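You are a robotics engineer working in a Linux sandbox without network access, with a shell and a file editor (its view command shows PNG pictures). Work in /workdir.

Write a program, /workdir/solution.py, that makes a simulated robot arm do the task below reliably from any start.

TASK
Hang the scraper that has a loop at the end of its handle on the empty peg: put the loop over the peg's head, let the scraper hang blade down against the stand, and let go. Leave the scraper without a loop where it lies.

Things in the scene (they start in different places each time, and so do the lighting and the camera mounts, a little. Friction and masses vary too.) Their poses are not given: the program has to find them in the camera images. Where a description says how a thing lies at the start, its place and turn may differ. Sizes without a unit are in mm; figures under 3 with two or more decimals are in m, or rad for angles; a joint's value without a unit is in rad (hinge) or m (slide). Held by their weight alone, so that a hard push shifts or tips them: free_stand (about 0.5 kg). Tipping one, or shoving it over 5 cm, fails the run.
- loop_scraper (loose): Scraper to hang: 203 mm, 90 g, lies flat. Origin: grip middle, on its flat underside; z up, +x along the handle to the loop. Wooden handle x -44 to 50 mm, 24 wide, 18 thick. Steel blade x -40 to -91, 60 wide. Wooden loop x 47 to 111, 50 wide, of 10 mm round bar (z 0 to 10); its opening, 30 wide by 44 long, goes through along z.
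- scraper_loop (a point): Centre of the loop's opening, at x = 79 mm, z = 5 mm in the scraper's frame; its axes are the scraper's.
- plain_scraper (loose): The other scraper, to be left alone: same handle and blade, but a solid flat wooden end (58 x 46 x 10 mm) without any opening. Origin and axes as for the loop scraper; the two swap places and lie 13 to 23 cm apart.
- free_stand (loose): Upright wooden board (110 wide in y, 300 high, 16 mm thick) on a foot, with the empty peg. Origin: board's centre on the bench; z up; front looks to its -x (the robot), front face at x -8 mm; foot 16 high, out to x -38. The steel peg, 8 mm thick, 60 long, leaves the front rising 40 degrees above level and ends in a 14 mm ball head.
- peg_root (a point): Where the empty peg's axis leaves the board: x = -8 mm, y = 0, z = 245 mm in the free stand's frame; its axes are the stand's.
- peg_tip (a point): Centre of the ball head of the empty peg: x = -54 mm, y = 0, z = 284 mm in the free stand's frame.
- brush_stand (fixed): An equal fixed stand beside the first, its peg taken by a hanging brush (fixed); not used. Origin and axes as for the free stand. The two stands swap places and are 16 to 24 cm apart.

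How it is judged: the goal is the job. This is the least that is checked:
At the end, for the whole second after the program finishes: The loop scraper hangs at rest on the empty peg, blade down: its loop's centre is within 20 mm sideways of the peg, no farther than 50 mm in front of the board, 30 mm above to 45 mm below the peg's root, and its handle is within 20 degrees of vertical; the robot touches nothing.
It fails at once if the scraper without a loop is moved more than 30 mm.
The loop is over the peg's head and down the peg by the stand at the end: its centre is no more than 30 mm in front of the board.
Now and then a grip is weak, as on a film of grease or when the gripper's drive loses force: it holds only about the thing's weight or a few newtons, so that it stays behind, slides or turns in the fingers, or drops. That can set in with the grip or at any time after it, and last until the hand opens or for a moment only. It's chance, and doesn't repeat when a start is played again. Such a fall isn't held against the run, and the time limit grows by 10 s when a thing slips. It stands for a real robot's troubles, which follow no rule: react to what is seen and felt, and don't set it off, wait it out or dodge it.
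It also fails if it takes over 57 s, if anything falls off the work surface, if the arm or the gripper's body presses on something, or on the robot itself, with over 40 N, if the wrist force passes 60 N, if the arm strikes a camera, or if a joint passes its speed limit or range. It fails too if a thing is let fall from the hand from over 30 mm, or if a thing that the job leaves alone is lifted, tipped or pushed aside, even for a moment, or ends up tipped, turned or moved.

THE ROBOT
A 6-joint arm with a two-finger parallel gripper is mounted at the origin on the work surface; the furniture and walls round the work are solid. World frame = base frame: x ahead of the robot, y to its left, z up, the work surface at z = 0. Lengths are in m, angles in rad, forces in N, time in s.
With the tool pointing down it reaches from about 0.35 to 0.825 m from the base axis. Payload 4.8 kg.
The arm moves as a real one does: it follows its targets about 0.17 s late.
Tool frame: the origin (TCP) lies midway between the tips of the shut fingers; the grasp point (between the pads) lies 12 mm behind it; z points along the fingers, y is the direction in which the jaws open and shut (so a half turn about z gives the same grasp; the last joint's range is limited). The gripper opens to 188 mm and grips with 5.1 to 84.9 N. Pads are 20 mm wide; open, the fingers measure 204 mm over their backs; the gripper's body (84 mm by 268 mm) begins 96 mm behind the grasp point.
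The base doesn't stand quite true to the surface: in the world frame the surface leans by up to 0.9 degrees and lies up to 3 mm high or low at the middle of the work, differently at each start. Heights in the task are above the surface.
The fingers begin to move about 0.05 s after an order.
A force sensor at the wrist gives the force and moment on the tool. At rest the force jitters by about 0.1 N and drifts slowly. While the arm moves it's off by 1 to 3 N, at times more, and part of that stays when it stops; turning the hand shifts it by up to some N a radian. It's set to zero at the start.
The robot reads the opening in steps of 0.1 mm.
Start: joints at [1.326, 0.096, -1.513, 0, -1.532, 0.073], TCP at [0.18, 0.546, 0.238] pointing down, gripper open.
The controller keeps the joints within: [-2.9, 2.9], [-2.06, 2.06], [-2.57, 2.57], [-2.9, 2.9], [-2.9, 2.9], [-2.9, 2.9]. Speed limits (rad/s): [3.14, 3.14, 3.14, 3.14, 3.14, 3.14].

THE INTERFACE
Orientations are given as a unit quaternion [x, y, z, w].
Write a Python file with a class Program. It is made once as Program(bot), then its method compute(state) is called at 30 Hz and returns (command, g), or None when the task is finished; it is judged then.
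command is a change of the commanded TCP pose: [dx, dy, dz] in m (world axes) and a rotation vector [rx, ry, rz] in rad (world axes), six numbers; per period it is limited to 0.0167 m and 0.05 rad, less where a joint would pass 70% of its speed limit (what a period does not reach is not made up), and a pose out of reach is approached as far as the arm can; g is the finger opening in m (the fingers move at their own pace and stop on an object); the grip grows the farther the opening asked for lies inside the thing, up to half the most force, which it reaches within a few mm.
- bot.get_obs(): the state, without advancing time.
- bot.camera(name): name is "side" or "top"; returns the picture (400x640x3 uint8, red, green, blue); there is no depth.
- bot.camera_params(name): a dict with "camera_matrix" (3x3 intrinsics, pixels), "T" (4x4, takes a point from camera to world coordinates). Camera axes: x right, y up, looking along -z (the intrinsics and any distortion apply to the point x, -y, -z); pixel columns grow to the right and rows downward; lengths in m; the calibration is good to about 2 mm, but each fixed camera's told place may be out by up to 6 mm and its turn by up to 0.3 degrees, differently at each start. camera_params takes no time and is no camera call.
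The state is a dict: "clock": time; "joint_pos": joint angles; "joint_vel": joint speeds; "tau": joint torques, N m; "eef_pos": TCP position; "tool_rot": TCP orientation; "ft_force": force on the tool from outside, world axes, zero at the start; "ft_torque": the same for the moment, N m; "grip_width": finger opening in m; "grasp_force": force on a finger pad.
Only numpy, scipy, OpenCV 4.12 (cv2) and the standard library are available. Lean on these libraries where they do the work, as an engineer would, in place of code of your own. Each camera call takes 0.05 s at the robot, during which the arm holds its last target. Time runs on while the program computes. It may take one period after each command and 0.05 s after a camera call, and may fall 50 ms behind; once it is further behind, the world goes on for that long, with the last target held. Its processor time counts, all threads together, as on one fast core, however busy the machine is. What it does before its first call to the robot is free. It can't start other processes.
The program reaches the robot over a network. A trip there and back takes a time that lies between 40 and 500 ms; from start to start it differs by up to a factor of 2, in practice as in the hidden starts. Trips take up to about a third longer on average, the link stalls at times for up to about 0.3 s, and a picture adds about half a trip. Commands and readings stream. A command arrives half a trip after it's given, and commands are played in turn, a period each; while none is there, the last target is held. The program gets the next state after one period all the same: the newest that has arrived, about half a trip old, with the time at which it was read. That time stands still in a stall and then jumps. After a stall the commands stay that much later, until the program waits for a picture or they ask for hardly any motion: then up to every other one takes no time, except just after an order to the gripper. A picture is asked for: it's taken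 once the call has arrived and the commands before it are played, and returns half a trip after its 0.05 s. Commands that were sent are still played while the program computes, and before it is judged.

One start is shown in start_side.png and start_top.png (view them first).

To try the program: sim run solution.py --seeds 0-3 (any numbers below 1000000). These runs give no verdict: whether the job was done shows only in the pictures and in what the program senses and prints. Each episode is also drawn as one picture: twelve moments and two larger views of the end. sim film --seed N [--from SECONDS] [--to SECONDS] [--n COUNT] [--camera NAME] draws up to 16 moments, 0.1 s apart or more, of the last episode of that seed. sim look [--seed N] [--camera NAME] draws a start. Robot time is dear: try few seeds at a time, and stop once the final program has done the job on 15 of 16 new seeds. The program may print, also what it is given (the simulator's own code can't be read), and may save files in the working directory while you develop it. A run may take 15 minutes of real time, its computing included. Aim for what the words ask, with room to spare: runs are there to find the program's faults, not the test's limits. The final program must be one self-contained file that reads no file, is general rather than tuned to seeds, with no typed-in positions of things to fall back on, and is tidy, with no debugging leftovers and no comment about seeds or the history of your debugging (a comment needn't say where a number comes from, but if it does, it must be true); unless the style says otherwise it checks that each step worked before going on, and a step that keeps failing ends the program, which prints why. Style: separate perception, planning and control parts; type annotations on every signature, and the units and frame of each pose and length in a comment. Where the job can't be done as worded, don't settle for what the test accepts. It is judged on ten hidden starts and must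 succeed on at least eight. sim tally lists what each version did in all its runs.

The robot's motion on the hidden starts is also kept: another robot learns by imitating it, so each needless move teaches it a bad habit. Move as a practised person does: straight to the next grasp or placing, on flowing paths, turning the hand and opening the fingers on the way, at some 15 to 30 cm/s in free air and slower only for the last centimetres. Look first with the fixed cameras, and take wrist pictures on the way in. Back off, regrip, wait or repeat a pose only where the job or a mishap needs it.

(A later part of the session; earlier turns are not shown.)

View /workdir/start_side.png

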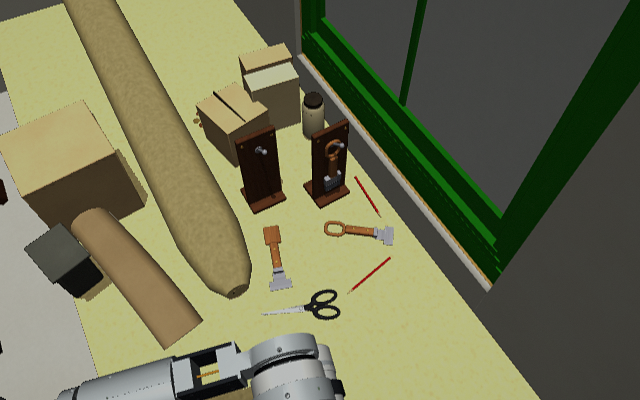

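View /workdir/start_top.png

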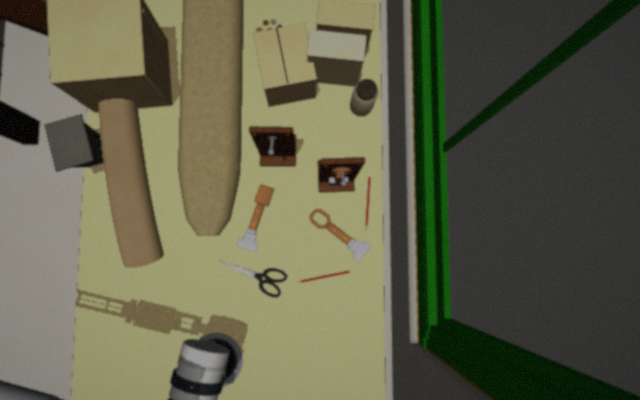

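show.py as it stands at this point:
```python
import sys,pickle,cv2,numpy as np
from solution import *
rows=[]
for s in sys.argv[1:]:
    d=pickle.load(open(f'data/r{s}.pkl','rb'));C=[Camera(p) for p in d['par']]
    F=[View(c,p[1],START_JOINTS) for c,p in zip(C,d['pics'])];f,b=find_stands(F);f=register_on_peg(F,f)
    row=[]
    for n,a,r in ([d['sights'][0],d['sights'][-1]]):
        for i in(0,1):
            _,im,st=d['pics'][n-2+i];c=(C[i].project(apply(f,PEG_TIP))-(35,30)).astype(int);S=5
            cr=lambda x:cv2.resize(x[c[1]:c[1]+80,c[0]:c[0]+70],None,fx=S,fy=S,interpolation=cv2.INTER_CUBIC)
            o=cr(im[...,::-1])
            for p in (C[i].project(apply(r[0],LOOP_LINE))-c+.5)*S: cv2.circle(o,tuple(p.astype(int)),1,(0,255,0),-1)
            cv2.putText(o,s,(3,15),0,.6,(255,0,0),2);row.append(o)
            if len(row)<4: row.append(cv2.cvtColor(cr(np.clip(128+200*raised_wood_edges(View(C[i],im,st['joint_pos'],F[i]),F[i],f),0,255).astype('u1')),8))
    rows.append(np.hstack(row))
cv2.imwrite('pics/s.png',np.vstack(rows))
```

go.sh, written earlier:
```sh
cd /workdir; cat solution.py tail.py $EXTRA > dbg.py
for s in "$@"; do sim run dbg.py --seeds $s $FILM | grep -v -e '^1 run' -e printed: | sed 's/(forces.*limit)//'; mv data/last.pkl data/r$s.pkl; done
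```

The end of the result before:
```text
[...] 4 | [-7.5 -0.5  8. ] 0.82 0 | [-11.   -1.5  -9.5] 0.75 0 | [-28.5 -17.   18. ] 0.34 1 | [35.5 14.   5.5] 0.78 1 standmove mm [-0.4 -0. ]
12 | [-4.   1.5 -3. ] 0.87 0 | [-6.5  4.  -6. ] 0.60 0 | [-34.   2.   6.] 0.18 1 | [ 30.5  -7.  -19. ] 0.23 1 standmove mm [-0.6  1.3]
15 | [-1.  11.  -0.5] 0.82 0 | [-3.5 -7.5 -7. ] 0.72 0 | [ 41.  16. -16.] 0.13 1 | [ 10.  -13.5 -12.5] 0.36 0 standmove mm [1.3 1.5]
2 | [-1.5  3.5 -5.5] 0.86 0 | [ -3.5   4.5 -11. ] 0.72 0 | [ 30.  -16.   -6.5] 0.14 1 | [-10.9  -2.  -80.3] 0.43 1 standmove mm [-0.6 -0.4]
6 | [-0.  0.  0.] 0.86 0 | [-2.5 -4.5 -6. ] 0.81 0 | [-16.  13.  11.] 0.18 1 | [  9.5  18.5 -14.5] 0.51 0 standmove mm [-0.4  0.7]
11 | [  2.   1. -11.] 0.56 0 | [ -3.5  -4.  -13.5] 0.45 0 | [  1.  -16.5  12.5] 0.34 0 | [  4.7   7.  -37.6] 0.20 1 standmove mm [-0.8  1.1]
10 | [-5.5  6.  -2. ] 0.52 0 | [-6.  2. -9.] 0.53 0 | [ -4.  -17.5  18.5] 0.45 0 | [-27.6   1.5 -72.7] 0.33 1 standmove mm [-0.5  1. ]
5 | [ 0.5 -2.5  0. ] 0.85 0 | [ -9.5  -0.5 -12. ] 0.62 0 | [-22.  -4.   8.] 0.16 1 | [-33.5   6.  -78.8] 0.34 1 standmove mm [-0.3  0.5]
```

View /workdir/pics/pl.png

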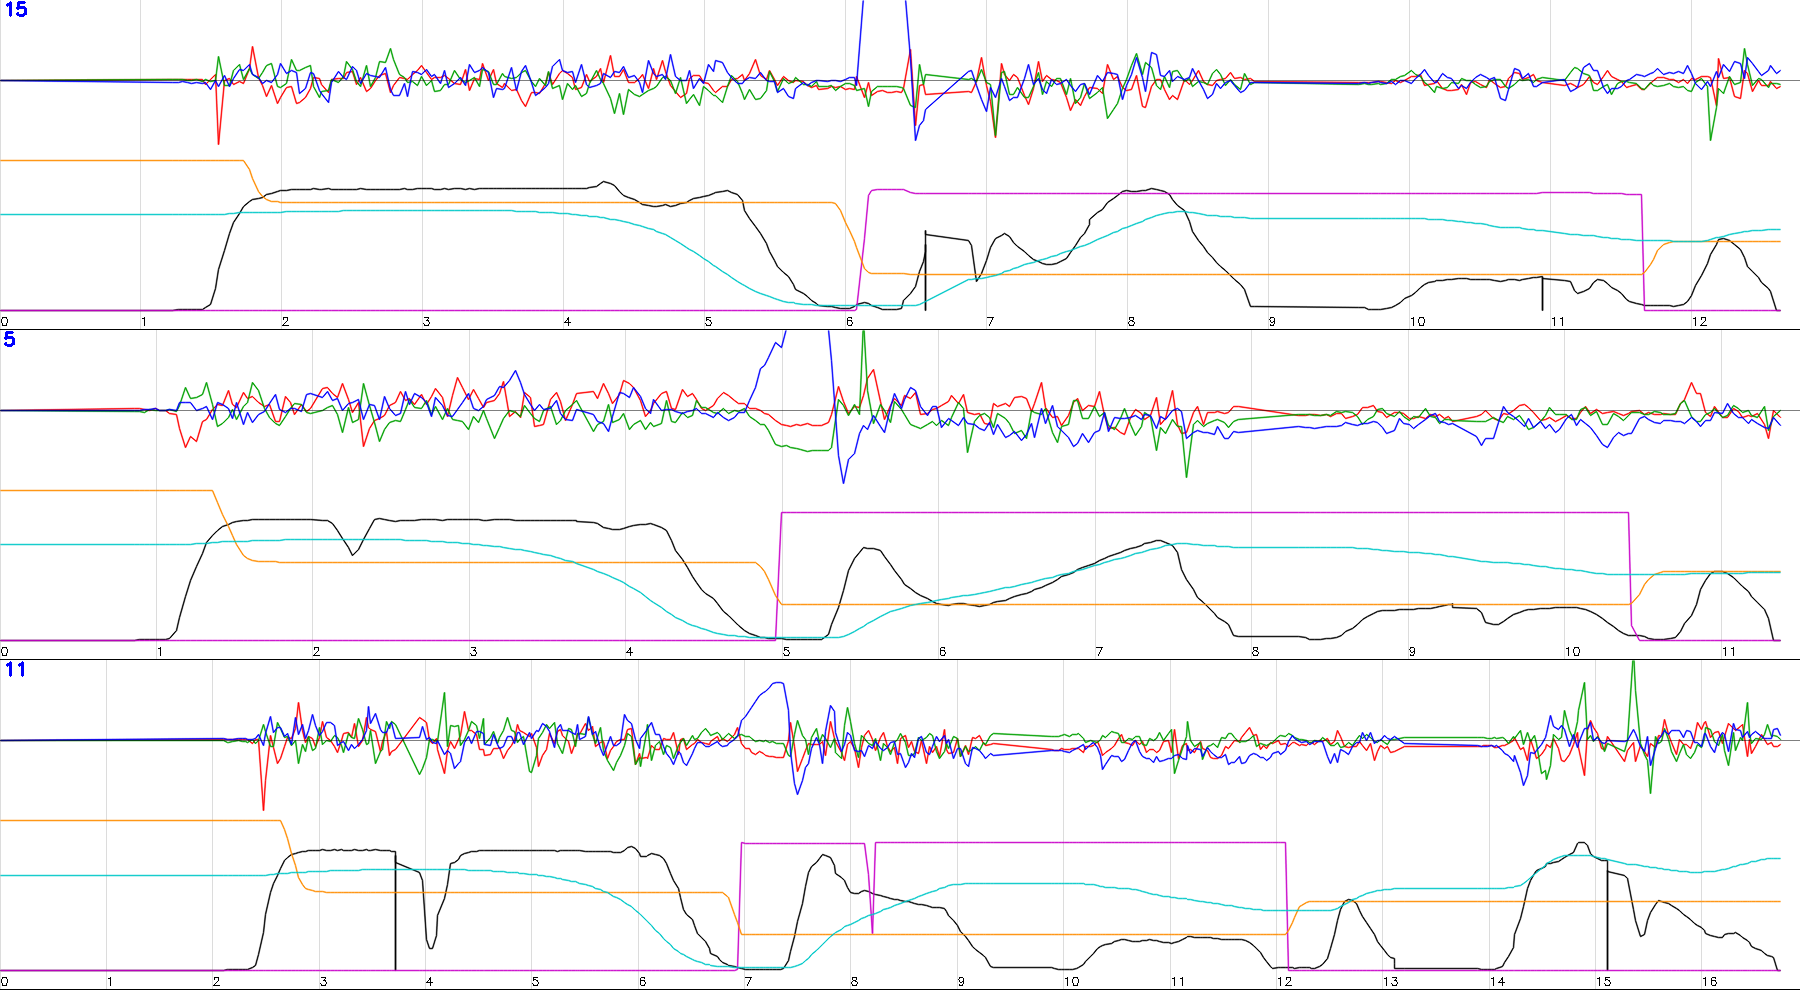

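```bash
cd /workdir; inj(){ cat > inj.py <<E

_B2=Program
class Program(_B2):
    n=None
    def compute(s,state):
        c=_B2.compute(s,state)
        if s.n is None and state['grasp_force']>20 and state['eef_pos'][2]>$2: s.n=0
        if s.n is not None and c is not None:
            s.n+=1
            if $3<s.n<=$3+$4: c=(c[0],$5)
        return c
E
echo "== $6"; EXTRA=inj.py FILM=--film bash go.sh $1; }
declare -f inj > inj.sh
inj 3 -1 0 14 0.03 "stays behind"; inj 7 0.09 0 8 0.03 "drop mid carry"; inj 8 0.19 0 3 0.0246 "slide"; inj 9 0.22 8 8 0.07 "drop at look"
```

```text
== stays behind
seed 3: ran (21.67 s, 1.14 s of it while the program computed)
  peaks : {'wrist_N': 4.31, 'joint_speed': 0.37}
    stand [ 631.8 -341.1] scr [ 462.3 -252.8] -170 tilt 20 open 58 x -3 [ 0.  0. 20.] cost 0.1 0.6
    Mishap: the scraper slipped out of the fingers.
    t7.2 sight [ 0. -0.  3.] turn 0 score 0.01 False w 46.0 f 0 err [-0.2 -0.1 -0.7]
    t10.1 sight [ 0. -0.  3.] turn 0 score 0.01 False w 46.0 f 0 err [ 1.5  0.4 -0.3]
    stand [ 631.7 -341.3] scr [ 462.6 -257.4] -172 tilt 20 open 58 x -3 [ 0.  0. 20.] cost 0.1 0.6
    t16.9 sight [-0.5 -5.  -7.5] turn 0 score 0.74 False w 23.5 f 42 err [ 0.7  1.7 -0.8]
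    t20.3 sight [ 1.5 -2.5 -5.5] turn 0 score 0.41 False w 46.0 f 0 err [-0.3 -0.7 -0.3]
    The scraper hangs on the peg.
seed 3 drawn, picture: /workdir/pics/film_28_3.png
== drop mid carry
seed 7: ran (22.02 s, 1.02 s of it while the program computed)
  peaks : {'wrist_N': 5.85, 'joint_speed': 0.33}
    stand [ 626.2 -351.1] scr [ 466.8 -225.1] 151 tilt 20 open 58 x -3 [ 0.  0. 20.] cost 0.1 0.4
    Mishap: the scraper slipped out of the fingers.
    t7.8 sight [-2.5  4.   5. ] turn 0 score 0.03 False w 46.0 f 0 err [-0.2 -0.2 -0.6]
    t10.7 sight [-2.  3.  7.] turn 0 score 0.04 False w 46.0 f 0 err [ 0.  -0.1 -0.3]
    stand [ 626.  -350.9] scr [ 459.1 -233.5] 119 tilt 20 open 58 x -3 [ 0.  0. 20.] cost 0.1 0.2
    t17.1 sight [ 1.   0.5 -3. ] turn 0 score 0.74 False w 23.7 f 42 err [ 0.   0.4 -0.6]
    t20.7 sight [ -7.5  -4.  -11.5] turn 0 score 0.47 False w 46.0 f 0 err [ 0.1 -0.1 -0.4]
    The scraper hangs on the peg.
seed 7 drawn, picture: /workdir/pics/film_29_7.png
== slide
seed 8: ran (14.2 s, 0.54 s of it while the program computed)
  peaks : {'wrist_N': 6.66, 'joint_speed': 0.48}
    stand [ 637.1 -165.9] scr [ 453.5 -221.8] -148 tilt 20 open 58 x -3 [ 0.  0. 20.] cost 0.1 0.6
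    t8.8 sight [-3.5 -3.5 -6.5] turn -0 score 0.76 False w 23.5 f 42 err [ 0.6  1.8 -0.1]
    t12.8 sight [-10.5  -5.  -12. ] turn -0 score 0.61 False w 46.0 f 0 err [ 0.1 -0.1 -0.4]
    The scraper hangs on the peg.
seed 8 drawn, picture: /workdir/pics/film_30_8.png
== drop at look
seed 9: ran (24.45 s, 0.88 s of it while the program computed)
  peaks : {'wrist_N': 5.35, 'joint_speed': 0.43}
    stand [ 605.7 -318.3] scr [ 492.8 -177.3] 174 tilt 0 open 58 x 0 [ 0.  0. 20.] cost 1.5 0.5
    t8.5 sight [ 7.5  8.5 -2.5] turn -0 score 0.47 False w 69.7 f 0 err [-0.  -0.  -0.3]
    The scraper has shifted in the fingers, or the grip has weakened.
    Mishap: the scraper slipped out of the fingers.
    t10.1 sight [-16.   -6.5  11. ] turn 0 score -0.00 True w 46.0 f 0 err [ 0.4  0.3 -0.3]
    t13.6 sight [-19.5 -12.   11.5] turn 0 score 0.00 True w 46.0 f 0 err [-0.7 -0.2 -0.4]
    stand [ 606.6 -318.2] scr [ 486.  -362.5] 8 tilt 0 open 58 x 0 [ 0.  0. 20.] cost 0.7 0.4
    t19.6 sight [-8.5  2.   8. ] turn 0 score 0.80 False w 23.7 f 42 err [-0.2 -0.2 -0.3]
    t23.1 sight [-6.  -1.5 -8.5] turn 0 score 0.46 False w 46.0 f 0 err [ 0.2 -0.1 -0.2]
    The scraper hangs on the peg.
seed 9 drawn, picture: /workdir/pics/film_31_9.png
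```

```bash
cd /workdir; . ./inj.sh; inj 8 0.215 0 5 0.0255 slide; inj 13 0.215 0 4 0.027 slide; python3 - <<'E'
import pickle,cv2,numpy as np
r=[]
for s in (3,7,9):
    d=pickle.load(open(f'data/r{s}.pkl','rb'));k=4 if s==9 else 2
    r.append(np.hstack([cv2.resize(p[1][100:310,215:415,::-1],None,fx=2,fy=2) for p in d['pics'][k:k+4]]))
cv2.imwrite('pics/z.png',np.vstack(r))
E
python3 show.py 8 13 9
```

View /workdir/pics/z.png

View /workdir/pics/s.png

```text
== slide
seed 8: ran (20.52 s, 0.97 s of it while the program computed)
  peaks : {'wrist_N': 6.41, 'joint_speed': 0.47}
    stand [ 637.1 -165.9] scr [ 453.5 -221.8] -148 tilt 20 open 58 x -3 [ 0.  0. 20.] cost 0.1 0.6
    t9.0 sight [  6.  -8. -11.] turn -0 score 0.09 False w 8.0 f 0 err [ 0.5  1.5 -0.2]
    Mishap: the scraper slipped out of the fingers.
    t10.0 sight [-19. -20.  11.] turn -0 score 0.01 True w 46.0 f 0 err [ 0.1 -0.2 -0.3]
    stand [ 637.9 -165.2] scr [ 517.  -217.8] 11 tilt -10 open 58 x 2 [10.  0. 20.] cost 1.3 0.8
    t15.3 sight [-0.  -4.5 14. ] turn -0 score 0.83 False w 23.9 f 42 err [ 0.  -0.3 -0.4]
    t19.2 sight [-2.  5. -2.] turn -0 score 0.49 False w 46.0 f 0 err [ 0.1 -0.2 -0.2]
    The scraper hangs on the peg.
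seed 8 drawn, picture: /workdir/pics/film_32_8.png
== slide
seed 13: ran (15.65 s, 1.06 s of it while the program computed)
  peaks : {'wrist_N': 3.82, 'joint_speed': 0.35}
    stand [ 617.5 -371.5] scr [ 500.5 -192.1] -170 tilt 20 open 58 x -3 [ 0.  0. 20.] cost 0.1 0.6
    t9.3 sight [ -7.8 -10.   39.1] turn -30 score 0.15 True w 8.0 f 0 err [ 0.2  0.2 -0.4]
    Mishap: the scraper slipped out of the fingers.
    t10.3 sight [0. 0. 3.] turn 0 score 0.00 False w 46.0 f 0 err [ 0.4 -0.3  0.2]
    t14.0 sight [  6.    2.  -15.5] turn 0 score 0.05 False w 46.0 f 0 err [ 0.  -0.1 -0.3]
    Giving up: no grasp leads to the peg without a collision.
seed 13 drawn, picture: /workdir/pics/film_33_13.png
```

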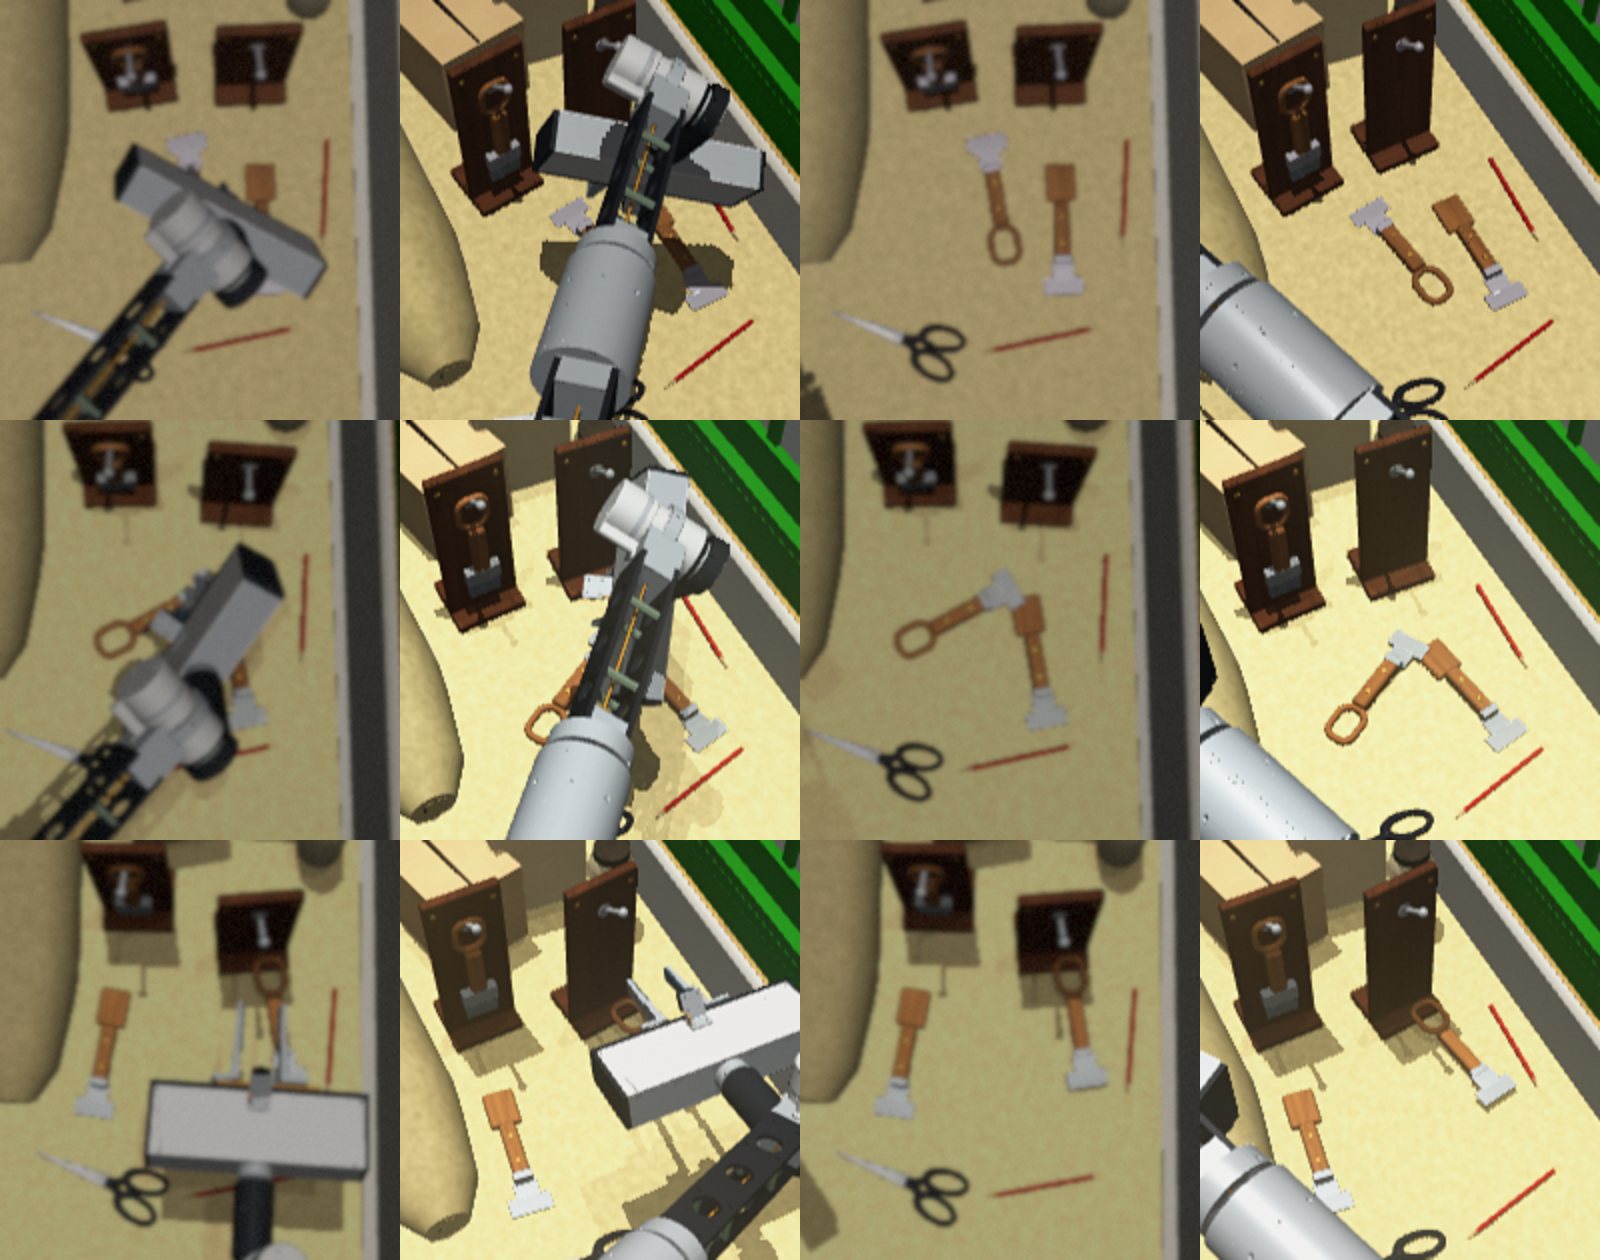

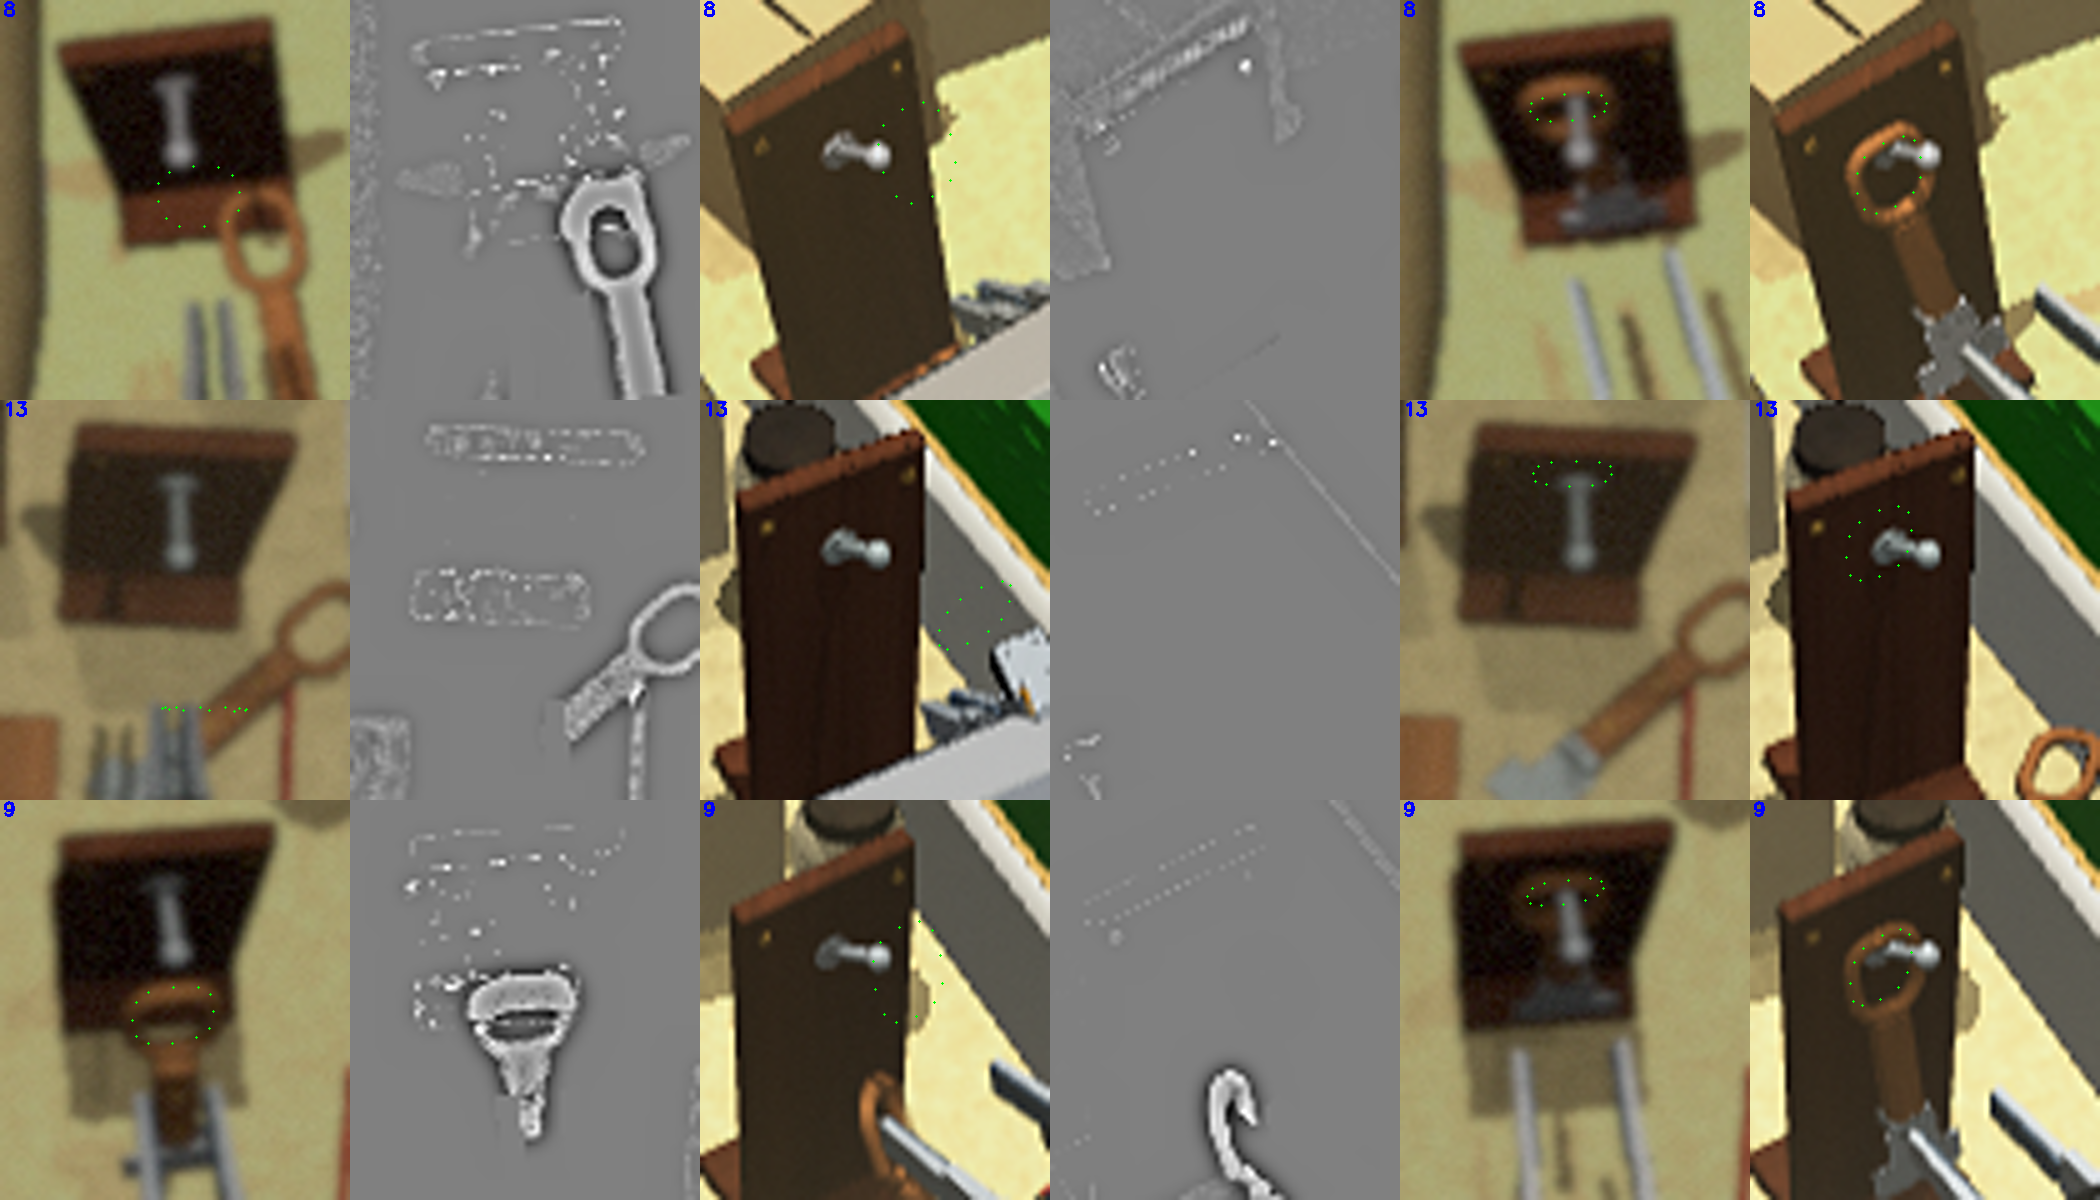

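```bash
cd /workdir; sim film --seed 8 --from 17.5 --to 20.5 --n 16 --camera side; sim film --seed 3 --from 18.6 --to 21.6 --n 16 --camera side; python3 - <<'E'
import glob,os,cv2,numpy as np
f=sorted(glob.glob('pics/*'),key=os.path.getmtime)[-2:];print(f);rows=[]
for n,(cx,cy) in zip(f,((.41,.44),(.52,.38))):
    im=cv2.imread(n);print(im.shape);H,W=im.shape[0]//4,im.shape[1]//4
    t=[cv2.resize(im[i//4*H:,i%4*W:][int((cy-.13)*H):int((cy+.13)*H),int((cx-.055)*W):int((cx+.055)*W)],(240,350),interpolation=cv2.INTER_CUBIC) for i in range(16)]
    rows+=[np.hstack(t[:8]),np.hstack(t[8:])]
cv2.imwrite('pics/z.png',np.vstack(rows))
E
```

View /workdir/pics/z.png

```text
picture: /workdir/pics/part_0_8.png
picture: /workdir/pics/part_1_3.png
['pics/part_0_8.png', 'pics/part_1_3.png']
(900, 1200, 3)
(900, 1200, 3)
```

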